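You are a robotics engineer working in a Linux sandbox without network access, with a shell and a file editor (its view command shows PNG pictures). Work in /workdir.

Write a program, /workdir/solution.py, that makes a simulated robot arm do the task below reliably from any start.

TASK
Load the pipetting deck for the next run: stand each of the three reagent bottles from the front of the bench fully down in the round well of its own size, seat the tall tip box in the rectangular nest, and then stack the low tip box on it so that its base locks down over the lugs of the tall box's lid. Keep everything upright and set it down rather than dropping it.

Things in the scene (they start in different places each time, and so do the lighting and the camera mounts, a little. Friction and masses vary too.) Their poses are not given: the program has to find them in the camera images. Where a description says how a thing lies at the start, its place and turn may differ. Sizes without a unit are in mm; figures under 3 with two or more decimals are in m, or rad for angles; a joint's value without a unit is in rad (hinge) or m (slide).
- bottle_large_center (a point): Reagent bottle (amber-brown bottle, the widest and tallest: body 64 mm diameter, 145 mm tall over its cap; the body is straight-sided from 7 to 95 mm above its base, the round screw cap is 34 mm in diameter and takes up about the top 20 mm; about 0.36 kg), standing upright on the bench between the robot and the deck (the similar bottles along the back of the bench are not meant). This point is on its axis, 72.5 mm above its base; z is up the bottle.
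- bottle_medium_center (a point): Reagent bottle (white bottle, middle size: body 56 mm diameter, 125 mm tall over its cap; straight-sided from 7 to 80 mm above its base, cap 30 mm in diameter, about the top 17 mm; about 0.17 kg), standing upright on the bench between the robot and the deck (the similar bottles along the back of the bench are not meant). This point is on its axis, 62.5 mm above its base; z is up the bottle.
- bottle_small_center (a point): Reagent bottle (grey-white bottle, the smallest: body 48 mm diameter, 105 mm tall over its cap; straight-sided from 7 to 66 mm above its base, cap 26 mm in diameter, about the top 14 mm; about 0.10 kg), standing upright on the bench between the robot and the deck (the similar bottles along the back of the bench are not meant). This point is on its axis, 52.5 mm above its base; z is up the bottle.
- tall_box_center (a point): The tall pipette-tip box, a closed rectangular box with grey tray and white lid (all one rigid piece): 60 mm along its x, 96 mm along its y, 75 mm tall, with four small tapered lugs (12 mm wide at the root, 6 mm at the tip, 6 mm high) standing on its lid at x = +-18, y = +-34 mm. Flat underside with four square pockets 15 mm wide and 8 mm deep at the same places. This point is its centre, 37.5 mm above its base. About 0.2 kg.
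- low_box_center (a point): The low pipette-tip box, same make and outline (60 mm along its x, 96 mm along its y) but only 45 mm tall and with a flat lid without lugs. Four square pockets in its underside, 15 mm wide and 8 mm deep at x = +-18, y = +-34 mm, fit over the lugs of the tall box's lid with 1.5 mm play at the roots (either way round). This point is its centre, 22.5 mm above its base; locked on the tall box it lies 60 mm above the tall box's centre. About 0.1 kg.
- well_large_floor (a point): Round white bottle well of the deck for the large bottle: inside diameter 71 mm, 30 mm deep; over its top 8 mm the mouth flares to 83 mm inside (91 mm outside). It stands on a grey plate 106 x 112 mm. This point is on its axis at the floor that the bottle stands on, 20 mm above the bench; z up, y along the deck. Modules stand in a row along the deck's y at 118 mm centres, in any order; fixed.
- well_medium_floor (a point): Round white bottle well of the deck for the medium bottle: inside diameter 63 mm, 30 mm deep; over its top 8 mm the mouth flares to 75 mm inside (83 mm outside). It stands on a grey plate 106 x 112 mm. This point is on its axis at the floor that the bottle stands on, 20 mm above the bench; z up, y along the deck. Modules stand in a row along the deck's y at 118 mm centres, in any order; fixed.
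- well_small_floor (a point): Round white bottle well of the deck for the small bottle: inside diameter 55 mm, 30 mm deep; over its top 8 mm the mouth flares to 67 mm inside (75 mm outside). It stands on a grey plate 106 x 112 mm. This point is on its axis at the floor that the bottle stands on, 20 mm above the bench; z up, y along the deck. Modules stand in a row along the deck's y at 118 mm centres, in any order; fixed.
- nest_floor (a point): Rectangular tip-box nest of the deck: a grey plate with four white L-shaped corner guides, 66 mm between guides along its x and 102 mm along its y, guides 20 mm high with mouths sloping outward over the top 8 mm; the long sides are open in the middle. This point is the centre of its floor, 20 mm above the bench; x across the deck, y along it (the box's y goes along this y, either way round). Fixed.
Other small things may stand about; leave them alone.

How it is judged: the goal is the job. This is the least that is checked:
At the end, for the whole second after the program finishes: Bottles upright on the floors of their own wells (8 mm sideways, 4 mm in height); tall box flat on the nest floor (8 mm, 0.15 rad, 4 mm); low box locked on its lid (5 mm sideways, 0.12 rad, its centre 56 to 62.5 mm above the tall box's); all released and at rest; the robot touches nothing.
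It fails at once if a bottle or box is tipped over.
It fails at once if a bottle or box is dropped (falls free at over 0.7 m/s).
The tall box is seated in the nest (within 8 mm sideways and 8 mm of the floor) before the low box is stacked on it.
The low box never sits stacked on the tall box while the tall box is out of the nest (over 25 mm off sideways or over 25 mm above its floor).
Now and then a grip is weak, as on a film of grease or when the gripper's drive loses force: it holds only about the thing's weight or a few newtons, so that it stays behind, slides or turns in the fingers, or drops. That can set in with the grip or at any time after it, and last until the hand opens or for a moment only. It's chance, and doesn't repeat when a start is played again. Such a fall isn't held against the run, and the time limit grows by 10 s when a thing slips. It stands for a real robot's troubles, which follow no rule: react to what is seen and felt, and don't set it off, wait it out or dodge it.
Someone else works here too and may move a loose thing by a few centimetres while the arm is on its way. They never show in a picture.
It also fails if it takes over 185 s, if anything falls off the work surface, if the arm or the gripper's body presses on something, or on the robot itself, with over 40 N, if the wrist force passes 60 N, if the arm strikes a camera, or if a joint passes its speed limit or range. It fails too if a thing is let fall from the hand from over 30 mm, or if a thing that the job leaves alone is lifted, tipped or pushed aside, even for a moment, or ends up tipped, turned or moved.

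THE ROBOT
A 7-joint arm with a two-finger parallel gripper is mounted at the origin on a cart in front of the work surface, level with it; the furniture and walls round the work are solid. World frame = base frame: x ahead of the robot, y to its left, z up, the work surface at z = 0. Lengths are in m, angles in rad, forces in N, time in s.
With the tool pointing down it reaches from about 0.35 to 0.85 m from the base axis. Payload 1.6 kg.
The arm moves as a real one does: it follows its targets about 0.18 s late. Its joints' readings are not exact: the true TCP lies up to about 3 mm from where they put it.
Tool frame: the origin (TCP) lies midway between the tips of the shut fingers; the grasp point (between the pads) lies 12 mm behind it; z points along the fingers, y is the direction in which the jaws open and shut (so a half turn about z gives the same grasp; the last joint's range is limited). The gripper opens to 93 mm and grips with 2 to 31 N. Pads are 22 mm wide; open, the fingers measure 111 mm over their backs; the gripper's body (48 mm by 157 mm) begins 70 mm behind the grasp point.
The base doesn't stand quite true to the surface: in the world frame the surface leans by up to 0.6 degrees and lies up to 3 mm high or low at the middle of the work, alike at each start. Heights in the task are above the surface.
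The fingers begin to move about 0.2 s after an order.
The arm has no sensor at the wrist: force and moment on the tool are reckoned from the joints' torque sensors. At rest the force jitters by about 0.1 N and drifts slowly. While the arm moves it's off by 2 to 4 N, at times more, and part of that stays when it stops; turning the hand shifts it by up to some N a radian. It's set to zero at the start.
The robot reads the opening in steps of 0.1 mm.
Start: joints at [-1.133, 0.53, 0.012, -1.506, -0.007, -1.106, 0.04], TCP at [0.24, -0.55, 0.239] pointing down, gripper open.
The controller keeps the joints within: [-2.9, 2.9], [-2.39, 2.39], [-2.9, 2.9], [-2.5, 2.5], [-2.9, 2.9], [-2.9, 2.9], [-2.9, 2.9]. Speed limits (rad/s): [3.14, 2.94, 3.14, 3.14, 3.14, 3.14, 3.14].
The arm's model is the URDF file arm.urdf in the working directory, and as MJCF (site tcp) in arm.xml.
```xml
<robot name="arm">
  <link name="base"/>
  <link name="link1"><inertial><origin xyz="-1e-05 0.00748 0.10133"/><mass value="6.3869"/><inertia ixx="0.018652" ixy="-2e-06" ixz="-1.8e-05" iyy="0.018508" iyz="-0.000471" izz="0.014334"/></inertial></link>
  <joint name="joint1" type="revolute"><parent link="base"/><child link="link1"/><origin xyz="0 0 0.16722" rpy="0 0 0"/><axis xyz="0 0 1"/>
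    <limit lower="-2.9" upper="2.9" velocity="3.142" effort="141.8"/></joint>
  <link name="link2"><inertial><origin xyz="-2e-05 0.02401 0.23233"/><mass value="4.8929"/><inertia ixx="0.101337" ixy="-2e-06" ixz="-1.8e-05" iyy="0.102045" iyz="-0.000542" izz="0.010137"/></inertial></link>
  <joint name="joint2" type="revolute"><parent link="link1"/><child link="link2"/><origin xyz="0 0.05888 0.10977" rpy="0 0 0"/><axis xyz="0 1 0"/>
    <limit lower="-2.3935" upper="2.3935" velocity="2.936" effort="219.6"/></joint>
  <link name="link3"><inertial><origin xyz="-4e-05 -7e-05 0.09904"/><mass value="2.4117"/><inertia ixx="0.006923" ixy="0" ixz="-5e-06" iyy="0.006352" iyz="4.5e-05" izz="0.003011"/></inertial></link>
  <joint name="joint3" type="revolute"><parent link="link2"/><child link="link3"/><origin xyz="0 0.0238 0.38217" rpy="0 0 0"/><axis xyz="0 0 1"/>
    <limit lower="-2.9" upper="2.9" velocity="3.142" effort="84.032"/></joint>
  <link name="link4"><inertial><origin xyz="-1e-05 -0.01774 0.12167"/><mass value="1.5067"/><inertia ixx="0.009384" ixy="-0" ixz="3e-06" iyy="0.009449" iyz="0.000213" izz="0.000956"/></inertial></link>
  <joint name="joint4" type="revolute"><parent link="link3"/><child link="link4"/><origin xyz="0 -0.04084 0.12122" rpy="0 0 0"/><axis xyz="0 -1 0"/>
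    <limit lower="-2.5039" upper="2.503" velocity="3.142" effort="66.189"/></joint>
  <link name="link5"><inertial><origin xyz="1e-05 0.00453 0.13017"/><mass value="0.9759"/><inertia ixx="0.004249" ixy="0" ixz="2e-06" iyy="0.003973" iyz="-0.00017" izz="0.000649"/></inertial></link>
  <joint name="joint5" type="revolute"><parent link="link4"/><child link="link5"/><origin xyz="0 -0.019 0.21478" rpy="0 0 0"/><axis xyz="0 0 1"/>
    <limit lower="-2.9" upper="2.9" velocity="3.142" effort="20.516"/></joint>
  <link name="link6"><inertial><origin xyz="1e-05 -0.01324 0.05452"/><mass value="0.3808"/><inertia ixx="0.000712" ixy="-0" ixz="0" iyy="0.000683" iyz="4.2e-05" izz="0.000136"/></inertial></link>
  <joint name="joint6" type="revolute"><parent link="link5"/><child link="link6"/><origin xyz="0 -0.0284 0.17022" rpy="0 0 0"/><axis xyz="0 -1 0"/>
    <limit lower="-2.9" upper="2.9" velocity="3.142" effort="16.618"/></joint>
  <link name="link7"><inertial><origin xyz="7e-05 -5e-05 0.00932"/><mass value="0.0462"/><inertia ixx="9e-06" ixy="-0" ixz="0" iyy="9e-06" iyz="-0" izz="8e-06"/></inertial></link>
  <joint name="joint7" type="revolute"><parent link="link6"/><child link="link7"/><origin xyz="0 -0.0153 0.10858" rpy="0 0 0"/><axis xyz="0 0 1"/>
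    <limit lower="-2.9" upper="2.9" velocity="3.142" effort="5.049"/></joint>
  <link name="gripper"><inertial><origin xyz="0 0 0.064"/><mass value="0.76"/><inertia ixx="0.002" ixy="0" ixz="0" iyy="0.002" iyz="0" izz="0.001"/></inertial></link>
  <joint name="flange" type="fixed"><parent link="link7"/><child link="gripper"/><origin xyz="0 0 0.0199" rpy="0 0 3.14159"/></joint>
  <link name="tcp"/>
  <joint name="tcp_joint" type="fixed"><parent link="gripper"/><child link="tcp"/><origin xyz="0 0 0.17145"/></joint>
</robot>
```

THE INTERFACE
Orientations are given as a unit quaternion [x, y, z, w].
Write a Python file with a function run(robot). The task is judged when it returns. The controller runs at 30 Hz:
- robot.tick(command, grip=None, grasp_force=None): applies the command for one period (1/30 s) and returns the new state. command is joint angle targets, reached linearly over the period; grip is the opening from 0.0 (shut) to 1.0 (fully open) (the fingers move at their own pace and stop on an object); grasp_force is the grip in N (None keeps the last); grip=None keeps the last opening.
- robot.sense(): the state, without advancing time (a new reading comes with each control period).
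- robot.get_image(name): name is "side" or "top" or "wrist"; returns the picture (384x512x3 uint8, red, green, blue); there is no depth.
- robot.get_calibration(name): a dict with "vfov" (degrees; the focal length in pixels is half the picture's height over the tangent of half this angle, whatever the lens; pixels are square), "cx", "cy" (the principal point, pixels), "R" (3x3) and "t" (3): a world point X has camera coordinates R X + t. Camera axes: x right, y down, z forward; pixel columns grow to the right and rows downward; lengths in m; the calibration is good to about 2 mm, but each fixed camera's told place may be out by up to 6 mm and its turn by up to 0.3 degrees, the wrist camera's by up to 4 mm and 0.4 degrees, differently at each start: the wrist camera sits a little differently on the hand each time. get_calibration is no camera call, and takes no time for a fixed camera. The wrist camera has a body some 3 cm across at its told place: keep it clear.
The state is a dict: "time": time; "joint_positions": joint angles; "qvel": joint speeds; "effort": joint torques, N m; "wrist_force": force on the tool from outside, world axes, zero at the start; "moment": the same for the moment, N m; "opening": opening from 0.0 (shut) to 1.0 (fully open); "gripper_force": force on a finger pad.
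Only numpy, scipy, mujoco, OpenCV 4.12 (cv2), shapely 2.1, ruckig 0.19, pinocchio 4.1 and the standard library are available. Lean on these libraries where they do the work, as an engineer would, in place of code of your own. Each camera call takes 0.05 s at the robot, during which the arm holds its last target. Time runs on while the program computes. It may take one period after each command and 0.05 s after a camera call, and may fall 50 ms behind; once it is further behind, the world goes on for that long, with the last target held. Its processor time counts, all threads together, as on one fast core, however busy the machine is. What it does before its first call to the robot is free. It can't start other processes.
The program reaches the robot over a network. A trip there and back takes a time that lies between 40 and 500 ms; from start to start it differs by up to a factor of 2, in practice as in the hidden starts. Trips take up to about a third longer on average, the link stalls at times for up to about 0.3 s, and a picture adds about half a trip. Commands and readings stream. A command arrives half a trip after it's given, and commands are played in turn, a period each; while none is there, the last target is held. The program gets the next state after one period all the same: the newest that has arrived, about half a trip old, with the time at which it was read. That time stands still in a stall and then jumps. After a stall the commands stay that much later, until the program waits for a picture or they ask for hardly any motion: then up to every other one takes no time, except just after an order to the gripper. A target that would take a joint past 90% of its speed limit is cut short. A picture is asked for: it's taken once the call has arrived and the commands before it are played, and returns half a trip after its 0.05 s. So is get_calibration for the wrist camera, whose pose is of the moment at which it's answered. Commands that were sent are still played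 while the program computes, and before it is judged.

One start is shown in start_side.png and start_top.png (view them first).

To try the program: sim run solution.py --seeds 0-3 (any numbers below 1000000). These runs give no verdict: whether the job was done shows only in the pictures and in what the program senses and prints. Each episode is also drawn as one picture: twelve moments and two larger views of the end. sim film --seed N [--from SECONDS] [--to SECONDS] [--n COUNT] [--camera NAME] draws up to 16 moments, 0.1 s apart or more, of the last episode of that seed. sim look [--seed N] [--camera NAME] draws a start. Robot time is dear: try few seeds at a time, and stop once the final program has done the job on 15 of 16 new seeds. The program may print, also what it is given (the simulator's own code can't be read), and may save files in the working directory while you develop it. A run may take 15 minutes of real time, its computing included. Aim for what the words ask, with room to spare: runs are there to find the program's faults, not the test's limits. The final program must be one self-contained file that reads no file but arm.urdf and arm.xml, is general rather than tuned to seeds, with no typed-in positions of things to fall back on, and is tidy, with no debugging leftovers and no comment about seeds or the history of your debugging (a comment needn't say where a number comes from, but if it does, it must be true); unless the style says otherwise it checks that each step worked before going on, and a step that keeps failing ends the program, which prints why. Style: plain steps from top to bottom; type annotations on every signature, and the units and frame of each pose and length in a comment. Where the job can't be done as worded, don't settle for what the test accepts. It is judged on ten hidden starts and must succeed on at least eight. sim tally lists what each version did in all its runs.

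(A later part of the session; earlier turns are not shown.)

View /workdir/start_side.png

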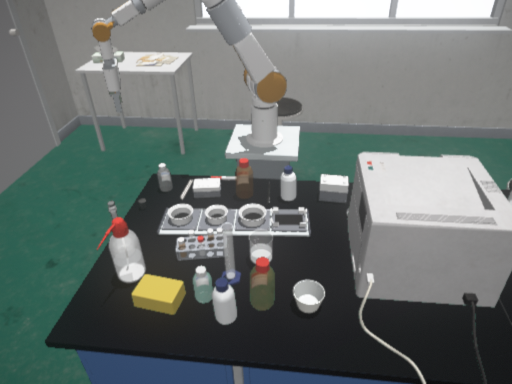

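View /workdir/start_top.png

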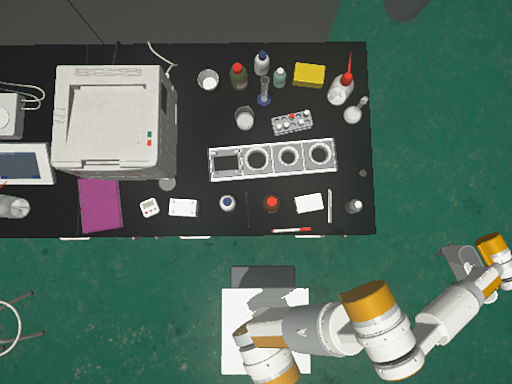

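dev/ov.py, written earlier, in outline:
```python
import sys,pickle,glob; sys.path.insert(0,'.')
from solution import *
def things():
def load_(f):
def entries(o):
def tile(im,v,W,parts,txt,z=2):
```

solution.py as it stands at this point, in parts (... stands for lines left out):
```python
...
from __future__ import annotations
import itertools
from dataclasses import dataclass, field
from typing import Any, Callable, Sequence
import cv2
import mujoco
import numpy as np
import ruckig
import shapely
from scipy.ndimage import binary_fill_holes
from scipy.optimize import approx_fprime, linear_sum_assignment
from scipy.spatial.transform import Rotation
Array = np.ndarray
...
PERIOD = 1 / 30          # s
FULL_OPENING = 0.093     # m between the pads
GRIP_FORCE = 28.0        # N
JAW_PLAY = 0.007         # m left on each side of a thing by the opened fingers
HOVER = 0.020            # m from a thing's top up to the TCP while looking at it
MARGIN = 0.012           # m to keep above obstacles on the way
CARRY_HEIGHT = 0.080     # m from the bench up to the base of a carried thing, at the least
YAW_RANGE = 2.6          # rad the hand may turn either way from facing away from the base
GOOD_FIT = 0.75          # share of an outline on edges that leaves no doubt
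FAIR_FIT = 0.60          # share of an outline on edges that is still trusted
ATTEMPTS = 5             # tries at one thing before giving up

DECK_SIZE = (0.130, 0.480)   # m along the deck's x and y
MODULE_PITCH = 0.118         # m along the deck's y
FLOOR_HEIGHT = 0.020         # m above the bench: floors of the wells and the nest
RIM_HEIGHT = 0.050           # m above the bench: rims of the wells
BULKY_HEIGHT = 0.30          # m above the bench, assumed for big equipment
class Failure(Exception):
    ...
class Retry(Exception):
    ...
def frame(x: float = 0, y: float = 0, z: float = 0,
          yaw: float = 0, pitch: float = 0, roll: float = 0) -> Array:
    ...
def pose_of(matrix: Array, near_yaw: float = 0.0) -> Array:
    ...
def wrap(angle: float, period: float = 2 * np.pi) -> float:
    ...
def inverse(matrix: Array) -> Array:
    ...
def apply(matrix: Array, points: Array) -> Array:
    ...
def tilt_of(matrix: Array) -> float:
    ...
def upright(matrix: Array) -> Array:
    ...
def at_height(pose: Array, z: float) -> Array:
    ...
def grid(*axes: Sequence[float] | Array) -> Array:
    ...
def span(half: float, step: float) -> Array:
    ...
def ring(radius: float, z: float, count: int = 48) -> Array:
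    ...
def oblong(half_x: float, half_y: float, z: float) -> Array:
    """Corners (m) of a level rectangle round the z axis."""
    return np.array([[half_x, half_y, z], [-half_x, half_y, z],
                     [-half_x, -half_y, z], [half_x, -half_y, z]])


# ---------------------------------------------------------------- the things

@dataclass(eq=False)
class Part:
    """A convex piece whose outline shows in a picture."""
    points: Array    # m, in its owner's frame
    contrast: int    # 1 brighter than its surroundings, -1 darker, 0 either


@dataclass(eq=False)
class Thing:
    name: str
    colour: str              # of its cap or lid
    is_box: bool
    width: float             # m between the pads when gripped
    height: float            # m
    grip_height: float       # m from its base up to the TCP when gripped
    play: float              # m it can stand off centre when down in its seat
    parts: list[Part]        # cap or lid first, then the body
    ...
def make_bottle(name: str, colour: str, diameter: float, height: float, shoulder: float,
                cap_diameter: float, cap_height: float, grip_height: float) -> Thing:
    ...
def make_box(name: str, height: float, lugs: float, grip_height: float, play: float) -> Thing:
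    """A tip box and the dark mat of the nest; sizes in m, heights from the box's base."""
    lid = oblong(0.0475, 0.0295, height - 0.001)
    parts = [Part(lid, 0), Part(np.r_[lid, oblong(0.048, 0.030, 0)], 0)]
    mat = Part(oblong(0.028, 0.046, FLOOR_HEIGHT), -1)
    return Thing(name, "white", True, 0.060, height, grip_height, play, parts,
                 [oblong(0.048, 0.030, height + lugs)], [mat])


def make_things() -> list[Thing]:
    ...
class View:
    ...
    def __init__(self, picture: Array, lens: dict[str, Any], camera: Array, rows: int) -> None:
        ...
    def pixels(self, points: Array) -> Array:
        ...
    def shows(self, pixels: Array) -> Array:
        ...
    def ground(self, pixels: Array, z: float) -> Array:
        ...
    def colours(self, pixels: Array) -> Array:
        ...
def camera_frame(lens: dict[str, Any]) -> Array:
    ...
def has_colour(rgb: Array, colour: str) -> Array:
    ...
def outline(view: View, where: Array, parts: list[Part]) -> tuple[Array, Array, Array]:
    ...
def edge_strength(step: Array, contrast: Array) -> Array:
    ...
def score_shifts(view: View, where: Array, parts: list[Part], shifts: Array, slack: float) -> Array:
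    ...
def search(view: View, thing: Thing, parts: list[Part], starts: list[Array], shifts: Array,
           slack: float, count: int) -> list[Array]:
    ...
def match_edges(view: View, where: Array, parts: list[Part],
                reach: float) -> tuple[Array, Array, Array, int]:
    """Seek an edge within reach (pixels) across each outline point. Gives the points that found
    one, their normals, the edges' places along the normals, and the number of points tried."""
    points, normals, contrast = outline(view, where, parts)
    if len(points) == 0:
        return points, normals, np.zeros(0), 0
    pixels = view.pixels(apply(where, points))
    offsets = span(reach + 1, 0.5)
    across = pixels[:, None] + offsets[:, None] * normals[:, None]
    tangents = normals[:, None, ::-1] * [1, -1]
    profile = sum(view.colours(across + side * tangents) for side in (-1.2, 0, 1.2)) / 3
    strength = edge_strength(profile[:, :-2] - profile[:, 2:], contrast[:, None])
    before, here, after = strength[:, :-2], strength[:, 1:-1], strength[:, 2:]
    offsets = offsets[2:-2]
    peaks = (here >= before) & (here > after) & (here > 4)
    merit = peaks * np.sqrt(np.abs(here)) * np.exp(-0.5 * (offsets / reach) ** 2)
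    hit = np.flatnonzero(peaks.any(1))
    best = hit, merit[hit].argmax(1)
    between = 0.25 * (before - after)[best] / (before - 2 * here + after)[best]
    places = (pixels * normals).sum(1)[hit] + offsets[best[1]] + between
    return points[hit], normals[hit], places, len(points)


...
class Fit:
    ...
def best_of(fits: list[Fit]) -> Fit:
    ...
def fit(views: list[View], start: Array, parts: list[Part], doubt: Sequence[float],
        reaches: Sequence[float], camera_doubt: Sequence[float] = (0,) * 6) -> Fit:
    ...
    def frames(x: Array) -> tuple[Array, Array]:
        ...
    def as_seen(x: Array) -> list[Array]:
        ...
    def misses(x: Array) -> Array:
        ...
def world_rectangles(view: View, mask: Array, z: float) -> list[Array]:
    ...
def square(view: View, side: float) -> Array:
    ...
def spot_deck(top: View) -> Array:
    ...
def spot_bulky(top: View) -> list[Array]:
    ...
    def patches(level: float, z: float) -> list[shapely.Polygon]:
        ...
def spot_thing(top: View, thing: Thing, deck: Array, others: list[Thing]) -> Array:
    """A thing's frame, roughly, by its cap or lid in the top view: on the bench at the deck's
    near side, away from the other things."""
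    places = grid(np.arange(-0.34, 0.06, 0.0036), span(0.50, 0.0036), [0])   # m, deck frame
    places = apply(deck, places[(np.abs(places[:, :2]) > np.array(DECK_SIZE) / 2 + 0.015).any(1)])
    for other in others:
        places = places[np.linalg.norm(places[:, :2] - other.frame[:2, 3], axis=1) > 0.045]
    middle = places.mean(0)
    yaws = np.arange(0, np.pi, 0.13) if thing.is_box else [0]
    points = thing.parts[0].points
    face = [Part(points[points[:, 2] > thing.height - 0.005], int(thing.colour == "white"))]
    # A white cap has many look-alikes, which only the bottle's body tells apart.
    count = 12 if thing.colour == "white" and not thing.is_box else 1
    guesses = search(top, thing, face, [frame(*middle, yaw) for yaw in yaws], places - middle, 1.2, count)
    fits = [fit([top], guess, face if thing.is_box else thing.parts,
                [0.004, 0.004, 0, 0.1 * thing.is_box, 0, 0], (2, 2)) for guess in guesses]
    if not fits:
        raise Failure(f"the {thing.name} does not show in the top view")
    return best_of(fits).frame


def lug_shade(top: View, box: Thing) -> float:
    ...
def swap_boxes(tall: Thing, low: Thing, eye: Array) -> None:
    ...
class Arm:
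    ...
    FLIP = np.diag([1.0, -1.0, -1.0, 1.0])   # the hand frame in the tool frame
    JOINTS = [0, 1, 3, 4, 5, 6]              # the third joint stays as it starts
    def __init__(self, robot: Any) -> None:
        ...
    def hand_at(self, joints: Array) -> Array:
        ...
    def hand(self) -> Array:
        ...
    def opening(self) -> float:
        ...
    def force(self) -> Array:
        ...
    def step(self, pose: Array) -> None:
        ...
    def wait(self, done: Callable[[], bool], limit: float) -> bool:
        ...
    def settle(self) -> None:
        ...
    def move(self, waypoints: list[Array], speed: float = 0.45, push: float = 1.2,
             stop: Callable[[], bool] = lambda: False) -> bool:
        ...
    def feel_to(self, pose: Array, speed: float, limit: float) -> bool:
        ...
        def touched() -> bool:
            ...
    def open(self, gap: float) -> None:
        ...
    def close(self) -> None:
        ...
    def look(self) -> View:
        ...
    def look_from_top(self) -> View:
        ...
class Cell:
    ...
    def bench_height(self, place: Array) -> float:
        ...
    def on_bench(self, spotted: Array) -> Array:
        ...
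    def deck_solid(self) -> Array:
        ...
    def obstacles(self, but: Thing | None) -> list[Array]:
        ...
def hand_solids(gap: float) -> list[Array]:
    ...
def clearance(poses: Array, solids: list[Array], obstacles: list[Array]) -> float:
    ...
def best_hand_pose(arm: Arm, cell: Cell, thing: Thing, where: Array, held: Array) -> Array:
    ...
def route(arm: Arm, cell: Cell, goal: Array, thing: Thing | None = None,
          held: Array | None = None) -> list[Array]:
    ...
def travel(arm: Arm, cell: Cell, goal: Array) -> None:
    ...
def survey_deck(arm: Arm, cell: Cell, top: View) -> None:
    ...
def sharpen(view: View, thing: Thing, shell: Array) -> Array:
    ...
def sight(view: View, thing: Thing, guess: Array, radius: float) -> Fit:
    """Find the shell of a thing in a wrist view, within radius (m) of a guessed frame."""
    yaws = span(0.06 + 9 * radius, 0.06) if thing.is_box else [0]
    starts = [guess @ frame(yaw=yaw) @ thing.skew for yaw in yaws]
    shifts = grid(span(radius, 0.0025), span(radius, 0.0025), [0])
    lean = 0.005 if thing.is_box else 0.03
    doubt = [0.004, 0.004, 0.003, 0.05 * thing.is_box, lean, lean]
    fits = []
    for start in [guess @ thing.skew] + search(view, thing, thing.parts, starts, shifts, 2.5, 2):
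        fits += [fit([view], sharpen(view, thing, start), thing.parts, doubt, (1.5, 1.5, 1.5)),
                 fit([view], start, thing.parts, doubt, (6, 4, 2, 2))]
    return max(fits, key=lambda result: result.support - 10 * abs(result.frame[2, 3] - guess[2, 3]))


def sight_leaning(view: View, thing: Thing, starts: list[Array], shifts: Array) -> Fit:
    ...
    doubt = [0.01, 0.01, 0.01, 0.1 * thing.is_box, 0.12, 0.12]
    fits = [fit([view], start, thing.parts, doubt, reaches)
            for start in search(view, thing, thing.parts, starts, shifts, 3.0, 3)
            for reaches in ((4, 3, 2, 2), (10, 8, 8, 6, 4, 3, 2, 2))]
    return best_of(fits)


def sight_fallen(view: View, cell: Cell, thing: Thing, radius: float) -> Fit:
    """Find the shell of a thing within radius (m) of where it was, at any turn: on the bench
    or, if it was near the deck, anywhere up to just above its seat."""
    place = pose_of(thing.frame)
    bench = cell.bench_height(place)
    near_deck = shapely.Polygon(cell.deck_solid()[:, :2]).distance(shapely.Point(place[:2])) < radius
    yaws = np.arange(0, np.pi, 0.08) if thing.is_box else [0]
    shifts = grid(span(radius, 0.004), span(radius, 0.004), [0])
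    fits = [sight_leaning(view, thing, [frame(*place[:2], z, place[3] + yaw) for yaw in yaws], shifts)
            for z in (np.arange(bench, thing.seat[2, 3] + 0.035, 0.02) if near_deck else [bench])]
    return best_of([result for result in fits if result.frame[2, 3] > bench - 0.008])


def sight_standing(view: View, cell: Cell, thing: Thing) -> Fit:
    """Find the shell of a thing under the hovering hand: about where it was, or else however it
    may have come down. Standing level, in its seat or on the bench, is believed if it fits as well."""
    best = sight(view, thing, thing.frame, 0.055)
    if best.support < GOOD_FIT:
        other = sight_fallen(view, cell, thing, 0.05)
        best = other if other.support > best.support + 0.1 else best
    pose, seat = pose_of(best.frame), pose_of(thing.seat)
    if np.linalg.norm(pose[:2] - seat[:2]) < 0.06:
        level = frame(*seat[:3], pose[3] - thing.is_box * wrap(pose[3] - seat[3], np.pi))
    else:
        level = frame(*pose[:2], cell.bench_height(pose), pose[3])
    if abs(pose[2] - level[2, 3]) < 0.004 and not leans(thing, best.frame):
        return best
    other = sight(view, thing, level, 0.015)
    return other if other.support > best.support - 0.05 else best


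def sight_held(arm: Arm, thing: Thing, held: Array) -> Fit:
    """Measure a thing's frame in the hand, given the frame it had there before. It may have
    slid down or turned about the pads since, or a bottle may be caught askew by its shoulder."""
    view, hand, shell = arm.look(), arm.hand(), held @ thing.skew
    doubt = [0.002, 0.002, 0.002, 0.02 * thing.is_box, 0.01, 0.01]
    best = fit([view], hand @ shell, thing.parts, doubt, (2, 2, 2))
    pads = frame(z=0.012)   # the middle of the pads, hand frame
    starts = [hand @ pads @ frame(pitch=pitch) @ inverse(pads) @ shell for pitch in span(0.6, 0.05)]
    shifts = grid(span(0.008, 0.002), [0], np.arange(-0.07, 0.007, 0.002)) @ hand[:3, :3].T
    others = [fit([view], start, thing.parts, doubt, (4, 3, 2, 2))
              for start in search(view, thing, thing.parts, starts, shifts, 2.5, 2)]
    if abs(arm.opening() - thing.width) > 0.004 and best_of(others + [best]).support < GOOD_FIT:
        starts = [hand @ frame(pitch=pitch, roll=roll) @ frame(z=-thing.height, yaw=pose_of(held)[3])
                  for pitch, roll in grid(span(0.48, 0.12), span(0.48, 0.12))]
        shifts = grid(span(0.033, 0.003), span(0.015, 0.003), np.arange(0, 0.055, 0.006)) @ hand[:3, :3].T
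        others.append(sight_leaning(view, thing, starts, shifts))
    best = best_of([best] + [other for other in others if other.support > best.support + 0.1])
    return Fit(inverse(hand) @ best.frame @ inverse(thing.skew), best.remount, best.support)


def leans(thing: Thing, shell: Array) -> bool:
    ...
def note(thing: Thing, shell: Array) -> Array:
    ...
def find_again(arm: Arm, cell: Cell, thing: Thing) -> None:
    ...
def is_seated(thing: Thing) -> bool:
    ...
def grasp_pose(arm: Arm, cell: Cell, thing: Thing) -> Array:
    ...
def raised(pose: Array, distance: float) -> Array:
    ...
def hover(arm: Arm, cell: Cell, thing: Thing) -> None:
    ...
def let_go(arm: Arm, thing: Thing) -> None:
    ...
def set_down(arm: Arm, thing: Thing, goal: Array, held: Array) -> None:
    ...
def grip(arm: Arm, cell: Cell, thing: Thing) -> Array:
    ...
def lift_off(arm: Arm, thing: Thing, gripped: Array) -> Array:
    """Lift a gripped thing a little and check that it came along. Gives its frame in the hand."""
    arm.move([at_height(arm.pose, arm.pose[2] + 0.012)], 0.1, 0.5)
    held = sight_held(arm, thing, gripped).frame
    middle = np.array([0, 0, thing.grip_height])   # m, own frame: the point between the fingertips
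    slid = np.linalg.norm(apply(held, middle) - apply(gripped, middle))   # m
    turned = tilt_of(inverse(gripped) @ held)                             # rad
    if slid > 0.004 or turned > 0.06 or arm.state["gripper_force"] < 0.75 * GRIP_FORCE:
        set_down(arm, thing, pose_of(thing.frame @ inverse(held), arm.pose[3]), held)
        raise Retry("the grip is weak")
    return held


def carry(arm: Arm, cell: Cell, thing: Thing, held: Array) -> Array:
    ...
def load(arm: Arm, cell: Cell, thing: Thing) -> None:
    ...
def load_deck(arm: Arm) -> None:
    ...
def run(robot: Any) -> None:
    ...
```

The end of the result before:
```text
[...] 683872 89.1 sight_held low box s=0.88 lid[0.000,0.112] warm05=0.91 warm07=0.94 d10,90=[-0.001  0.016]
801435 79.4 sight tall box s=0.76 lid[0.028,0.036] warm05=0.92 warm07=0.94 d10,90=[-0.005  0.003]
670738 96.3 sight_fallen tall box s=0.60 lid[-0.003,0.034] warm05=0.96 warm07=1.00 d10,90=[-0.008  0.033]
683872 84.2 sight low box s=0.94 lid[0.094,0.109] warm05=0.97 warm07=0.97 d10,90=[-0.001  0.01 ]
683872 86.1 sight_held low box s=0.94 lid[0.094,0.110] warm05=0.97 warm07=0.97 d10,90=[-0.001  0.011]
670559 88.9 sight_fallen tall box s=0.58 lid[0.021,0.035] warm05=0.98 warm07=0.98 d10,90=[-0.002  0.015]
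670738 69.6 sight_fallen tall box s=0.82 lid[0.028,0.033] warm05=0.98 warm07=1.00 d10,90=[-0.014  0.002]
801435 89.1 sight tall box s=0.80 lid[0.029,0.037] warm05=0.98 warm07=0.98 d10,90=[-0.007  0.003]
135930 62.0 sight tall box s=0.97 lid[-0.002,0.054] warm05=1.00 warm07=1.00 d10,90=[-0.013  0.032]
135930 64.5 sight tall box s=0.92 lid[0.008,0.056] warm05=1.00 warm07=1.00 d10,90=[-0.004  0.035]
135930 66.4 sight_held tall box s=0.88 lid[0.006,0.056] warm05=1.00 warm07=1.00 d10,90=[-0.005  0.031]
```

```bash
cd /workdir && cat > dev/margin.py <<'E'
import sys,types,time; sys.path.insert(0,'dev')
from ov import *
from multiprocessing import Pool
SRC=open('dev/solution_v13.py').read()
def variant(thr=4,lugs=None,skirt=False):
    s=SRC.replace('(here > 4)',f'(here > {thr})')
    m=types.ModuleType('v'); sys.modules['v']=m; exec(s,m.__dict__)
    th={t.name:t for t in m.make_things()}
    if skirt:
        for n,z in (('tall box',.043),('low box',.025)):
            t=th[n]; t.parts.insert(1,m.Part(np.r_[t.parts[0].points,oblong(.0478,.0298,z)],0))
    if lugs is not None:
        t=th['tall box']; t.parts[:0]=[m.Part(c+np.r_[ring(.006,.075,16),ring(.003,.081,16)],lugs) for c in oblong(.034,.018,0)]
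    return m,th
def cases():
    C=[]
    for f in sorted(glob.glob('data/r_*')):
        o=load_(f)
        if 'log' not in o or not o['log'] or len(o['log'][0])<9: continue
        seen=set()
        for k,i,n,W,s,v,h in entries(o):
            t=o['images'][i][2]['time']; loc=(inverse(h)@W)[:3,3]
            if 'box' not in n or i in seen or k!='sight' or W[2,3]<.012 or tilt_of(W)>.02: continue
            if '030652' in f:
                if abs(t-75.6)<.2: true=W
                if not 75<t<88 and t<115: continue
                if t<88: W=true
            elif s<.75 or np.linalg.norm(loc[:2])>.01: continue
            seen.add(i); C.append((f[-10:-4],t,n,W,o['images'][i][1],o['cal']['wrist'],v.camera))
    return C
def run_(kw):
    m,TH_=variant(**kw); out=[]
    for f,t,n,W,im,cal,cam in C:
        v=m.View(im,cal,cam,338); th=TH_[n]; P=oblong(.048,.03,th.height)
        tr=m.fit([v],m.sharpen(v,th,W),th.parts,[.004,.004,.003,.05,.005,.005],(1.5,1.5,1.5))
        pool=[]; bo=m.best_of; m.best_of=lambda fs:(pool.extend(fs),bo(fs))[1]
        p=pose_of(W); sh=grid(span(.05,.004),span(.05,.004),[0])
        for z in np.arange(.003,p[2]+.035,.02): m.sight_leaning(v,th,[frame(*p[:2],z,p[3]+y) for y in span(.16,.08)],sh)
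        m.best_of=bo
        pool+= [m.fit([v],W@frame(x),th.parts,[.004,.004,.003,.05,.005,.005],(6,4,2,2)) for x in (-.014,-.008,.008,.014)]
        def err(F): 
            a,b=apply(F,P),apply(tr.frame,P); return np.linalg.norm(a[:,None]-b,axis=2).min(1).max()
        wrong=max([r.support for r in pool if err(r.frame)>.007]+[0])
        out.append((tr.support,wrong,np.linalg.norm((tr.frame-W)[:3,3])*1000))
    return np.array(out)
C=cases()
if __name__=='__main__':
    V=[{},dict(thr=2),dict(lugs=0),dict(lugs=-1),dict(thr=2,lugs=-1),dict(thr=2,lugs=0),dict(skirt=True),dict(thr=2,lugs=-1,skirt=True)]
    R=Pool(4).map(run_,V); print(V)
    for j,c in enumerate(C): print(c[0],f'{c[1]:5.1f}',c[2][:4],' | '.join(f'{r[j,0]:.2f} {r[j,0]-r[j,1]:+.2f} {r[j,2]:.1f}' for r in R))
E
OMP_NUM_THREADS=1 python dev/margin.py
```

```text
[{}, {'thr': 2}, {'lugs': 0}, {'lugs': -1}, {'thr': 2, 'lugs': -1}, {'thr': 2, 'lugs': 0}, {'skirt': True}, {'thr': 2, 'lugs': -1, 'skirt': True}]
135930  75.3 tall 0.90 +0.09 0.1 | 0.90 +0.09 0.1 | 0.91 +0.27 0.1 | 0.91 +0.32 0.1 | 0.91 +0.32 0.1 | 0.91 +0.27 0.1 | 0.82 +0.08 0.5 | 0.82 +0.24 0.4
135930  89.2 low  0.92 +0.19 0.1 | 0.92 +0.19 0.1 | 0.92 +0.19 0.1 | 0.92 +0.19 0.1 | 0.92 +0.19 0.1 | 0.92 +0.19 0.1 | 0.92 +0.22 0.3 | 0.92 +0.17 0.3
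136756  73.6 tall 0.91 +0.03 0.1 | 0.91 +0.01 0.1 | 0.90 +0.31 0.3 | 0.90 +0.32 0.3 | 0.92 +0.36 0.3 | 0.92 +0.28 0.3 | 0.83 +0.02 0.0 | 0.86 +0.30 0.4
136756  88.7 low  0.80 -0.00 4.2 | 0.84 +0.02 4.2 | 0.80 -0.00 4.2 | 0.80 -0.00 4.2 | 0.84 +0.02 4.2 | 0.84 +0.02 4.2 | 0.81 +0.03 0.2 | 0.81 +0.07 0.2
136921  71.1 tall 0.80 +0.03 0.1 | 0.84 +0.04 0.2 | 0.84 +0.25 0.4 | 0.84 +0.29 0.4 | 0.86 +0.28 0.4 | 0.86 +0.26 0.4 | 0.81 +0.09 0.1 | 0.85 +0.23 0.4
136921  87.2 low  0.97 +0.12 0.3 | 0.97 +0.10 0.3 | 0.97 +0.12 0.3 | 0.97 +0.12 0.3 | 0.97 +0.10 0.3 | 0.97 +0.10 0.3 | 0.94 +0.09 0.1 | 0.96 +0.11 0.1
137231  73.8 tall 0.86 +0.06 0.2 | 0.86 +0.05 0.2 | 0.87 +0.26 1.1 | 0.86 +0.28 1.1 | 0.86 +0.25 1.2 | 0.88 +0.21 1.0 | 0.85 +0.10 0.2 | 0.87 +0.31 1.4
137231  91.8 low  0.92 +0.05 0.3 | 0.92 +0.03 0.3 | 0.92 +0.05 0.3 | 0.92 +0.05 0.3 | 0.92 +0.03 0.3 | 0.92 +0.03 0.3 | 0.91 +0.05 0.0 | 0.90 +0.03 0.0
232214  76.4 tall 0.83 -0.00 0.2 | 0.83 -0.04 0.2 | 0.85 +0.35 0.2 | 0.84 +0.25 0.2 | 0.85 +0.21 0.2 | 0.85 +0.33 0.2 | 0.84 +0.09 0.2 | 0.85 +0.25 0.1
232214  93.8 low  0.94 +0.14 0.1 | 0.95 +0.13 0.2 | 0.94 +0.14 0.1 | 0.94 +0.14 0.1 | 0.95 +0.13 0.2 | 0.95 +0.13 0.2 | 0.95 +0.25 0.1 | 0.95 +0.22 0.1
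237879  71.2 tall 0.87 +0.14 0.1 | 0.87 +0.12 0.1 | 0.90 +0.27 0.3 | 0.89 +0.37 0.4 | 0.89 +0.32 0.4 | 0.90 +0.28 0.3 | 0.85 +0.09 0.1 | 0.87 +0.21 0.4
237879  86.1 low  0.93 +0.06 0.1 | 0.93 +0.06 0.1 | 0.93 +0.06 0.1 | 0.93 +0.06 0.1 | 0.93 +0.06 0.1 | 0.93 +0.06 0.1 | 0.92 +0.05 0.1 | 0.92 +0.04 0.1
801435 111.4 tall 0.93 +0.03 0.0 | 0.93 +0.03 0.0 | 0.83 +0.20 0.2 | 0.75 +0.12 0.2 | 0.78 +0.15 0.2 | 0.86 +0.21 0.2 | 0.88 -0.05 0.1 | 0.77 +0.06 0.1
801435 125.7 low  0.94 +0.14 0.1 | 0.94 +0.10 0.1 | 0.94 +0.14 0.1 | 0.94 +0.14 0.1 | 0.94 +0.10 0.1 | 0.94 +0.10 0.1 | 0.98 +0.11 0.7 | 0.98 +0.10 0.7
801777  84.6 tall 0.92 +0.11 0.1 | 0.92 +0.07 0.1 | 0.92 +0.25 0.2 | 0.92 +0.31 0.2 | 0.92 +0.29 0.2 | 0.92 +0.25 0.2 | 0.68 -0.11 2.0 | 0.85 +0.24 0.2
801777  99.8 low  0.93 +0.25 0.0 | 0.93 +0.22 0.0 | 0.93 +0.25 0.0 | 0.93 +0.25 0.0 | 0.93 +0.22 0.0 | 0.93 +0.22 0.0 | 0.87 +0.20 0.3 | 0.87 +0.12 0.4
682238  77.8 tall 0.86 +0.05 0.1 | 0.88 +0.07 0.1 | 0.89 +0.28 0.3 | 0.89 +0.31 0.3 | 0.92 +0.32 0.4 | 0.92 +0.28 0.4 | 0.81 +0.03 0.1 | 0.87 +0.31 0.6
682238  93.0 low  0.73 -0.09 2.9 | 0.85 +0.00 3.7 | 0.73 -0.09 2.9 | 0.73 -0.09 2.9 | 0.85 +0.00 3.7 | 0.85 +0.00 3.7 | 0.74 -0.09 2.8 | 0.83 -0.01 3.5
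682242  79.0 tall 0.89 +0.12 0.2 | 0.89 +0.12 0.2 | 0.91 +0.34 0.3 | 0.90 +0.29 0.3 | 0.91 +0.28 0.3 | 0.91 +0.30 0.3 | 0.90 +0.03 0.2 | 0.91 +0.25 0.2
682242  93.7 low  0.93 +0.10 0.1 | 0.94 +0.09 0.1 | 0.93 +0.10 0.1 | 0.93 +0.10 0.1 | 0.94 +0.09 0.1 | 0.94 +0.09 0.1 | 0.92 +0.08 0.1 | 0.94 +0.08 0.1
683534  79.4 tall 0.84 +0.03 0.1 | 0.83 -0.00 0.1 | 0.78 +0.18 0.3 | 0.77 +0.19 0.3 | 0.81 +0.22 0.3 | 0.82 +0.19 0.3 | 0.84 +0.05 0.1 | 0.82 +0.22 0.3
683534  97.8 low  0.66 -0.17 5.1 | 0.78 -0.07 3.8 | 0.66 -0.17 5.1 | 0.66 -0.17 5.1 | 0.78 -0.07 3.8 | 0.78 -0.07 3.8 | 0.89 +0.05 0.3 | 0.90 +0.06 0.4
683872  79.7 tall 0.91 +0.01 0.1 | 0.91 +0.02 0.1 | 0.93 +0.36 0.3 | 0.93 +0.38 0.3 | 0.93 +0.36 0.3 | 0.93 +0.31 0.3 | 0.92 +0.16 0.3 | 0.92 +0.34 0.4
683872  94.4 low  0.91 +0.08 0.0 | 0.91 +0.08 0.0 | 0.91 +0.08 0.0 | 0.91 +0.08 0.0 | 0.91 +0.08 0.0 | 0.91 +0.08 0.0 | 0.92 +0.09 0.0 | 0.92 +0.08 0.0
030652  75.6 tall 0.64 -0.07 0.2 | 0.82 +0.10 0.4 | 0.67 +0.10 0.4 | 0.67 +0.17 0.4 | 0.82 +0.30 0.3 | 0.82 +0.26 0.3 | 0.70 -0.04 0.2 | 0.82 +0.26 0.2
030652  77.8 tall 0.67 -0.08 0.5 | 0.93 +0.18 0.5 | 0.62 +0.06 0.7 | 0.62 +0.10 0.7 | 0.91 +0.34 0.4 | 0.92 +0.26 0.4 | 0.72 +0.02 0.7 | 0.91 +0.34 0.4
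030652  82.1 tall 0.68 -0.09 1.1 | 0.88 +0.09 1.2 | 0.65 +0.08 1.2 | 0.65 +0.04 1.2 | 0.85 +0.20 0.9 | 0.85 +0.20 0.9 | 0.70 -0.07 1.2 | 0.87 +0.23 0.9
030652  84.1 tall 0.65 -0.06 0.6 | 0.87 +0.14 0.3 | 0.64 +0.18 0.4 | 0.64 +0.14 0.4 | 0.89 +0.38 0.3 | 0.89 +0.27 0.3 | 0.69 -0.02 0.3 | 0.88 +0.33 0.2
030652  87.2 tall 0.56 -0.16 0.4 | 0.83 +0.11 0.5 | 0.49 -0.02 0.5 | 0.49 -0.02 0.5 | 0.77 +0.25 0.5 | 0.77 +0.24 0.5 | 0.64 +0.03 0.6 | 0.82 +0.29 0.6
030652 115.6 tall 0.70 -0.06 0.4 | 0.83 +0.05 0.1 | 0.70 +0.16 0.3 | 0.70 +0.21 0.3 | 0.84 +0.30 0.2 | 0.84 +0.29 0.2 | 0.68 +0.04 0.2 | 0.81 +0.31 0.2
030652 133.5 low  0.93 +0.10 0.1 | 0.93 +0.09 0.1 | 0.93 +0.10 0.1 | 0.93 +0.10 0.1 | 0.93 +0.09 0.1 | 0.93 +0.09 0.1 | 0.91 +0.07 0.1 | 0.91 +0.07 0.1
```

```bash
cd /workdir && cat > dev/lowv.py <<'E'
import sys; sys.path.insert(0,'dev')
from margin import *
m,TH_=variant(thr=2,lugs=0); T=[]
for f,t,n,W,im,cal,cam in C:
    if n=='low box' and f in('136756','682238','683534'):
        v=m.View(im,cal,cam,338); th=TH_[n]
        r=m.sight(v,th,W,.055)
        T+=[tile(im,v,W,th.parts,f+' logged',2.6),tile(im,v,r.frame,th.parts,f'{r.support:.2f} {(r.frame-W)[:3,3]*1000}',2.6)]
        T.append(cv2.resize(np.clip((im[110:370,115:365,::-1].astype(float)-180)*3.4,0,255).astype(np.uint8),T[0].shape[1::-1],interpolation=cv2.INTER_CUBIC))
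sheet(T,3)
E
python dev/lowv.py
```

View /workdir/m.png

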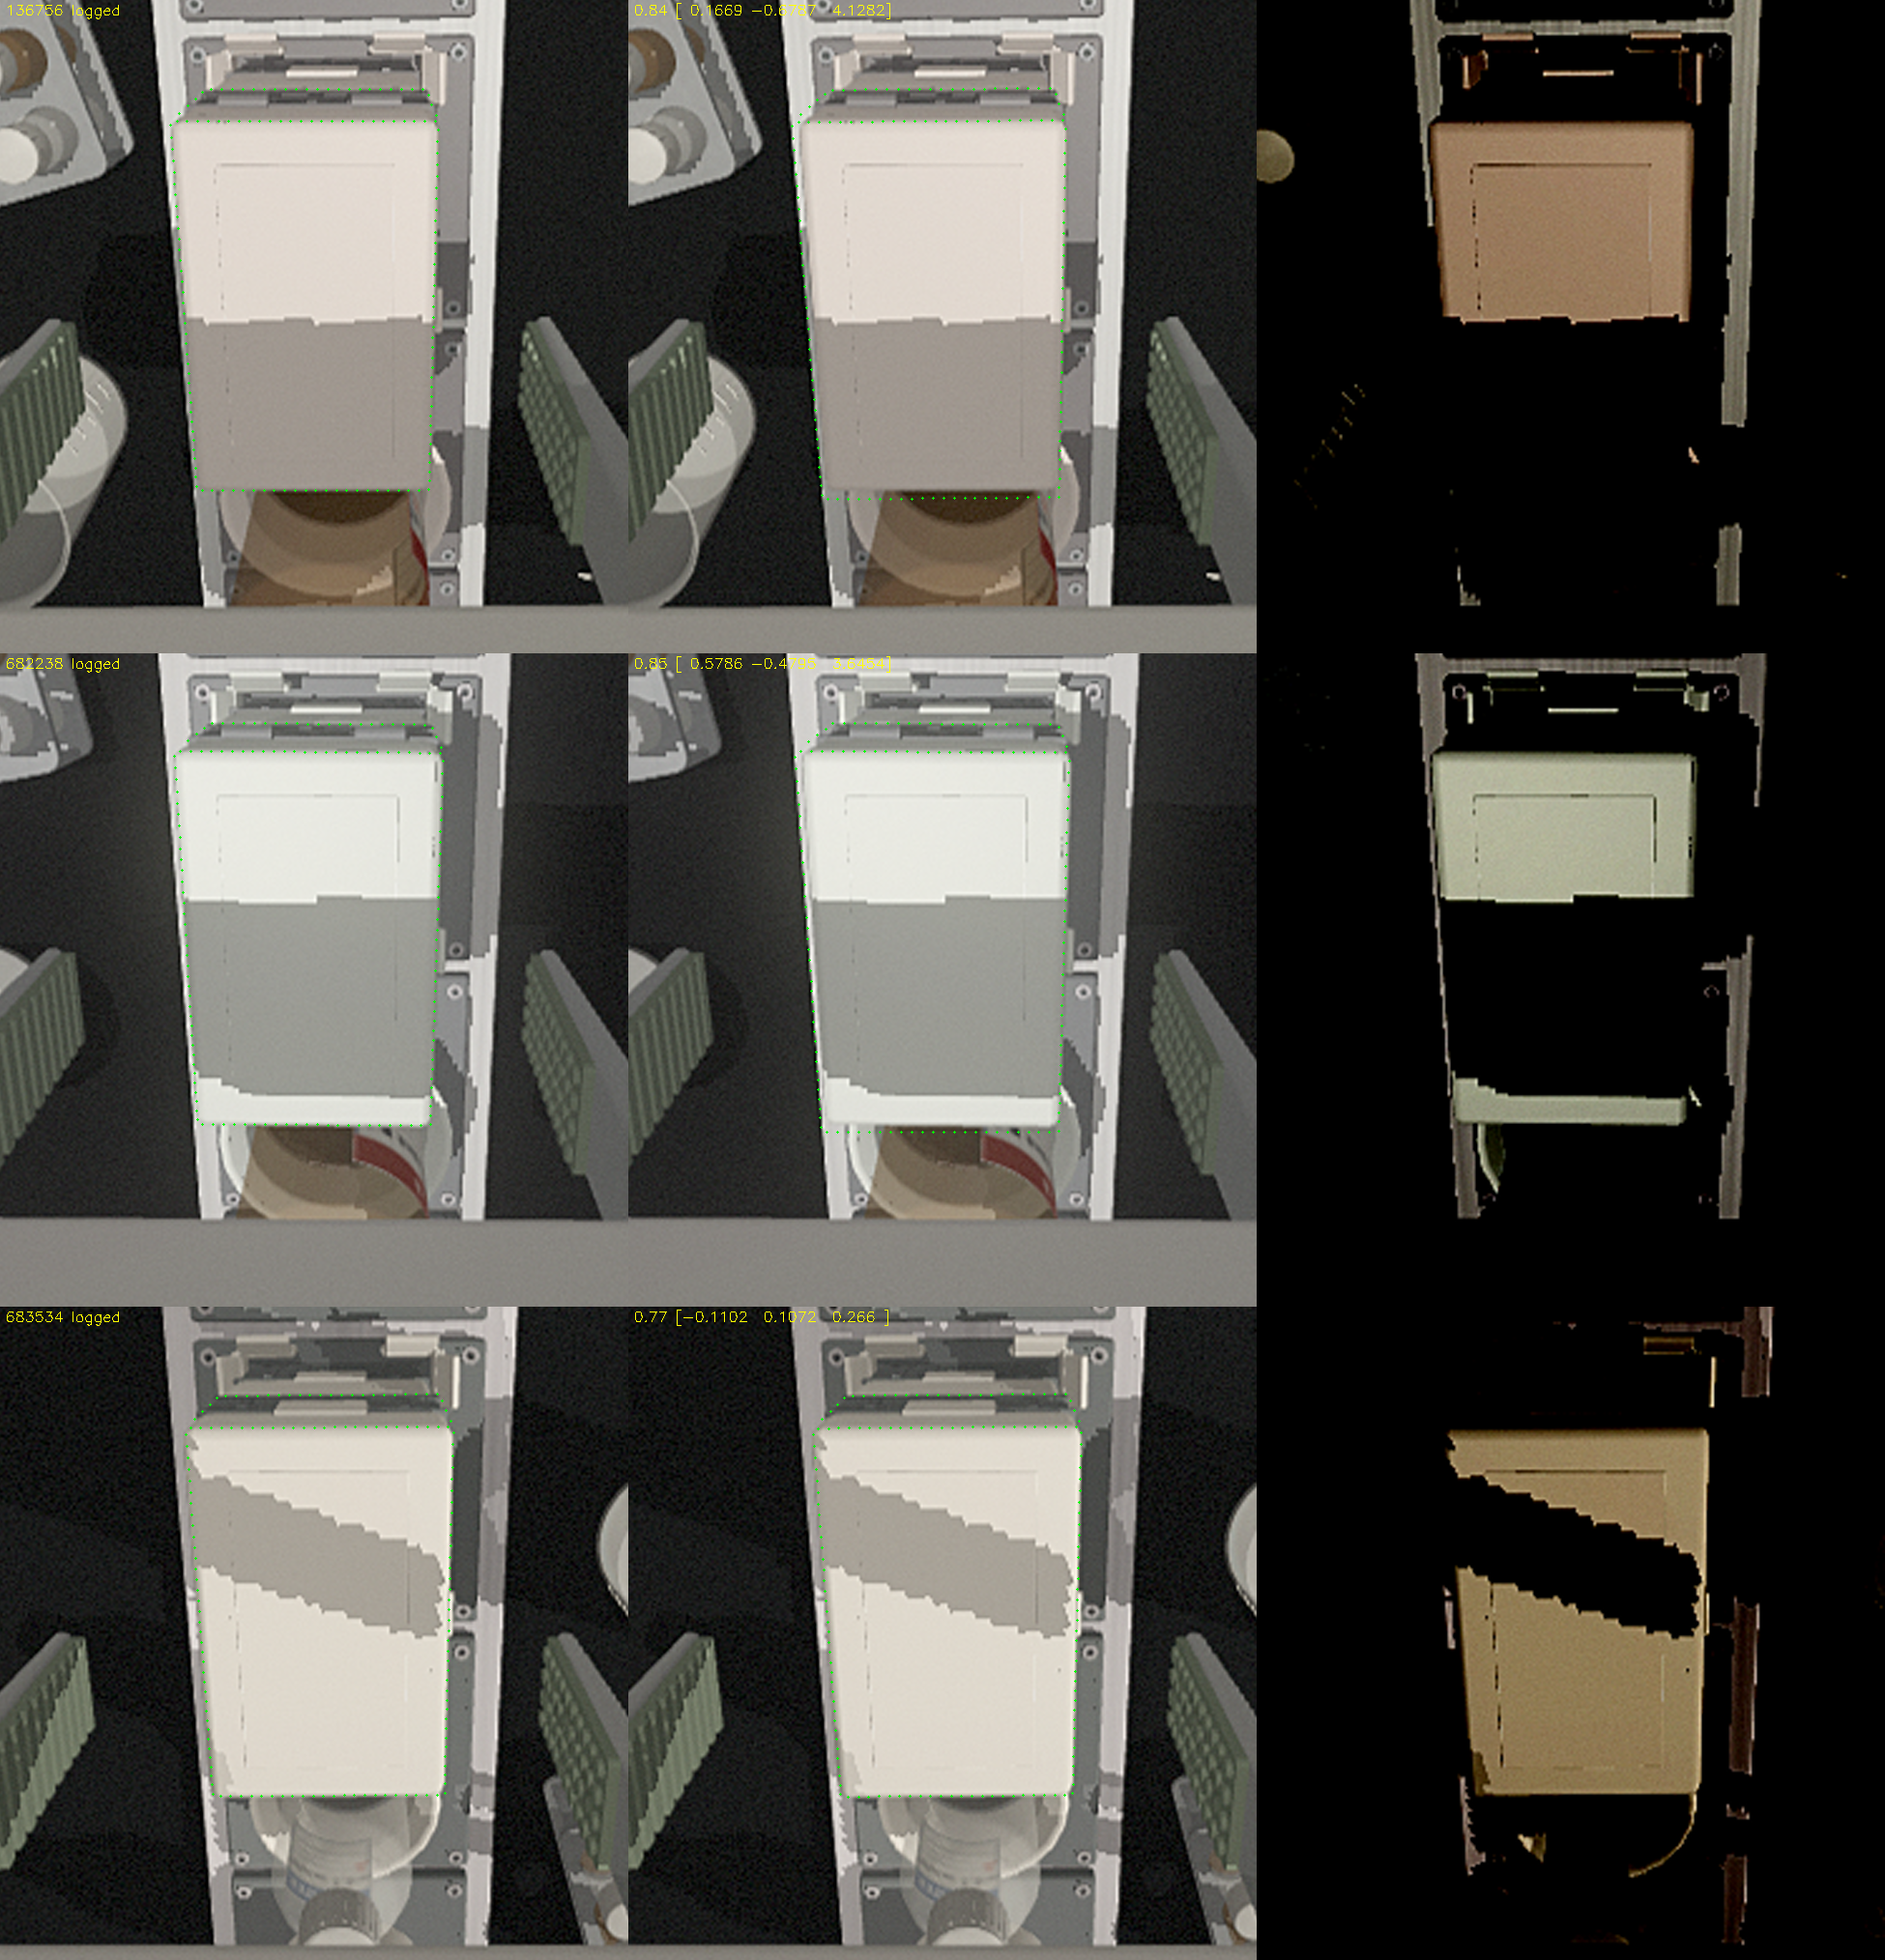

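```bash
cd /workdir && python - <<'E'
s=open('solution.py').read()
def rep(a,b):
    global s
    assert s.count(a)==1,a
    s=s.replace(a,b)
rep("(here > 4)","(here > FAINTEST_EDGE)")
rep("GOOD_FIT = 0.75 ","FAINTEST_EDGE = 2.0      # grey levels per pixel that still count as an edge\nGOOD_FIT = 0.75 ")
rep("# cap or lid first, then the body","# from the top down: any lugs, the cap or lid, the body")
rep("""    parts = [Part(lid, 0), Part(np.r_[lid, oblong(0.048, 0.030, 0)], 0)]
""","""    lug = np.r_[ring(0.006, 0, 16), ring(0.003, lugs, 16)]
    parts = [Part(corner + lug, 0) for corner in oblong(0.034, 0.018, height) if lugs > 0]
    parts += [Part(lid, 0), Part(np.r_[lid, oblong(0.048, 0.030, 0)], 0)]
""")
rep("points = thing.parts[0].points","points = thing.parts[-2].points")
rep("""    fits = []
    for start in [guess @ thing.skew] + search(view, thing, thing.parts, starts, shifts, 2.5, 2):
""","""    fits = [fit([view], guess @ thing.skew, thing.parts, doubt, (1.5, 1.5, 1.5))]
    for start in [guess @ thing.skew] + search(view, thing, thing.parts, starts, shifts, 2.5, 2):
""")
open('solution.py','w').write(s)
E
grep -n "parts\[" solution.py; cat dev/toptest.py | head -40; cat dev/bulk.py | head -30
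cat > dev/replay.py <<'E'
import sys,types,time; sys.path.insert(0,'dev')
from ov import *
import solution as new, solution_v13 as old
from multiprocessing import Pool
def job(f):
    o=load_(f); out=[]
    if 'log' not in o or not o['log'] or len(o['log'][0])<9: return out
    tk=np.array([t[2]['time'] for t in o['ticks']])
    for kind,i,n,F,sup,mount,hand,skew,args in o['log']:
        if kind=='sight_fallen': continue
        R=[]
        for m in (old,new):
            th={t.name:t for t in m.make_things()}[n]; th.skew=skew
            v=m.View(o['images'][i][1],o['cal']['wrist'],hand@mount,338); t0=time.process_time()
            if kind=='sight':
                low=(inverse(hand)@args[0])[2,3]>-th.height+.005
                r=m.sight(v,th,args[0],.02 if low else .055)
            else:
                arm=types.SimpleNamespace(look=lambda:v,hand=lambda:hand,opening=lambda:o['images'][i][2]['opening']*.093)
                r=m.sight_held(arm,th,args[0])
            R.append((r,time.process_time()-t0))
        (a,ta),(b,tb)=R; mid=np.array([0,0,th.height/2])
        out.append((f[-10:-4],o['images'][i][2]['time'],kind,n,a.support,b.support,(apply(b.frame,mid)-apply(a.frame,mid))*1000,(apply(b.frame,mid)-apply(args[0],mid))*1000,ta,tb))
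    return out
R=sum(Pool(4).map(job,sorted(glob.glob('data/r_*'))),[])
for n in TH:
  for k in ('sight','sight_held'):
    r=[x for x in R if x[3]==n and x[2]==k and x[5]>.6]; d=np.array([x[6] for x in r])
    print(n,k,len(r),'sup',np.percentile([x[4] for x in r],[5,50]).round(2),np.percentile([x[5] for x in r],[5,50]).round(2),'shift med',np.median(d,0).round(2),'p90',np.percentile(abs(d),90,0).round(2),'t',np.mean([x[8:] for x in r],0).round(3))
for x in R:
    if np.linalg.norm(x[6])>1.5 or x[5]<.7: print(x[0],f'{x[1]:.1f}',x[2],x[3],f'{x[4]:.2f}->{x[5]:.2f}',x[6].round(1),'vs guess',x[7].round(1))
E
OMP_NUM_THREADS=1 python dev/replay.py
```

```text
424:    points = thing.parts[-2].points
import sys,pickle,time,glob; sys.path.insert(0,'.')
from solution import *
cal=pickle.load(open('data/p0.pkl','rb'))['top'][1]
tiles=[]
for f in sorted(glob.glob('looks/top_*.png'))[int(sys.argv[1]):int(sys.argv[1])+24]:
    im=cv2.imread(f); top=View(im[...,::-1],cal,camera_frame(cal),384); t=time.time()
    T=make_things()
    z=1.7; big=cv2.resize(im,None,fx=z,fy=z,interpolation=cv2.INTER_CUBIC)
    def poly(p,c): cv2.polylines(big,[((top.pixels(p)+.5)*z).astype(np.int32)],True,c,1)
    try:
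        d=spot_deck(top); poly(apply(d,oblong(.065,.24,.02)),(0,255,0))
        for b in spot_bulky(top): poly(b*[1,1,0],(0,0,255))
        for i,th in enumerate(T):
            th.frame=spot_thing(top,th,d,T[:i])
        a,b=lug_shade(top,T[3]),lug_shade(top,T[4]); print(round(max(a,b),2),round(min(a,b),2),end=' | ')
        if b>a: swap_boxes(T[3],T[4],top.camera[:3,3])
        for th in T:
            p=apply(th.frame,th.solids[-1]); poly(p,(0,255,255)); cv2.putText(big,th.name[0].upper()+th.name[-1],tuple(((top.pixels(p).mean(0))*z+[12,-12]).astype(int)),0,.5,(255,0,255),2)
    except Failure as e: print(f,e)
    tiles.append(big[160:425,187:680])
print(time.time()-t)
cv2.imwrite('m.png',np.vstack([np.hstack(tiles[i:i+4]) for i in range(0,24,4)]))
import sys,pickle,glob; sys.path.insert(0,'.')
from solution import *
import solution as S
cal=pickle.load(open('data/p0.pkl','rb'))['top'][1]
sup=[]; bo=S.best_of
def b(f): r=bo(f); sup.append(r.support); return r
S.best_of=b
R=[]
for f in sorted(glob.glob('looks/big_*.png')):
    im=cv2.imread(f); top=View(im[...,::-1],cal,camera_frame(cal),384); T=make_things(); sup.clear()
    z=1.7; big=cv2.resize(im,None,fx=z,fy=z,interpolation=cv2.INTER_CUBIC)
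    def poly(p,c): cv2.polylines(big,[((top.pixels(p)+.5)*z).astype(np.int32)],True,c,1)
    try:
        d=spot_deck(top); poly(apply(d,oblong(.065,.24,.02)),(0,255,0)); B=spot_bulky(top)
        for x in B: poly(x*[1,1,0],(0,0,255))
        for i,th in enumerate(T): th.frame=spot_thing(top,th,d,T[:i])
        for th in T:
            p=apply(th.frame,th.solids[-1]); poly(p,(0,255,255)); cv2.putText(big,th.name[0].upper()+th.name[-1],tuple(((top.pixels(p).mean(0))*z+[12,-12]).astype(int)),0,.5,(255,0,255),2)
        near=[x for x in B if x[:,0].min()<.9]; my=min([x[:,1].min() for x in near]+[9])
        score=-abs(my-.345); R.append((score,f,big[160:425,187:680],list(np.round(sup,2)),round(my,2)))
    except Failure as e: print(f,e); R.append((-2,f,big[160:425,187:680],0,0))
R.sort(key=lambda r:r[0]); [print(r[1],[float(x) for x in r[3]] if r[3] else 0,r[4]) for r in R[:16]]
cv2.imwrite('m.png',np.vstack([np.hstack([r[2] for r in R[i:i+4]]) for i in range(0,16,4)]))
multiprocessing.pool.RemoteTraceback: 
"""
Traceback (most recent call last):
  File "/workdir/dev/replay.py", line 16, in job
    low=(inverse(hand)@args[0])[2,3]>-th.height+.005
        ~~~~~~~~~~~~~~~~~~~~~~~^^^^^
IndexError: too many indices for array: array is 1-dimensional, but 2 were indexed
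"""

The above exception was the direct cause of the following exception:

Traceback (most recent call last):
  File "/workdir/dev/replay.py", line 25, in <module>
    R=sum(Pool(4).map(job,sorted(glob.glob('data/r_*'))),[])
          ~~~~~~~~~~~^^^^^^^^^^^^^^^^^^^^^^^^^^^^^^^^^^^
IndexError: too many indices for array: array is 1-dimensional, but 2 were indexed
```

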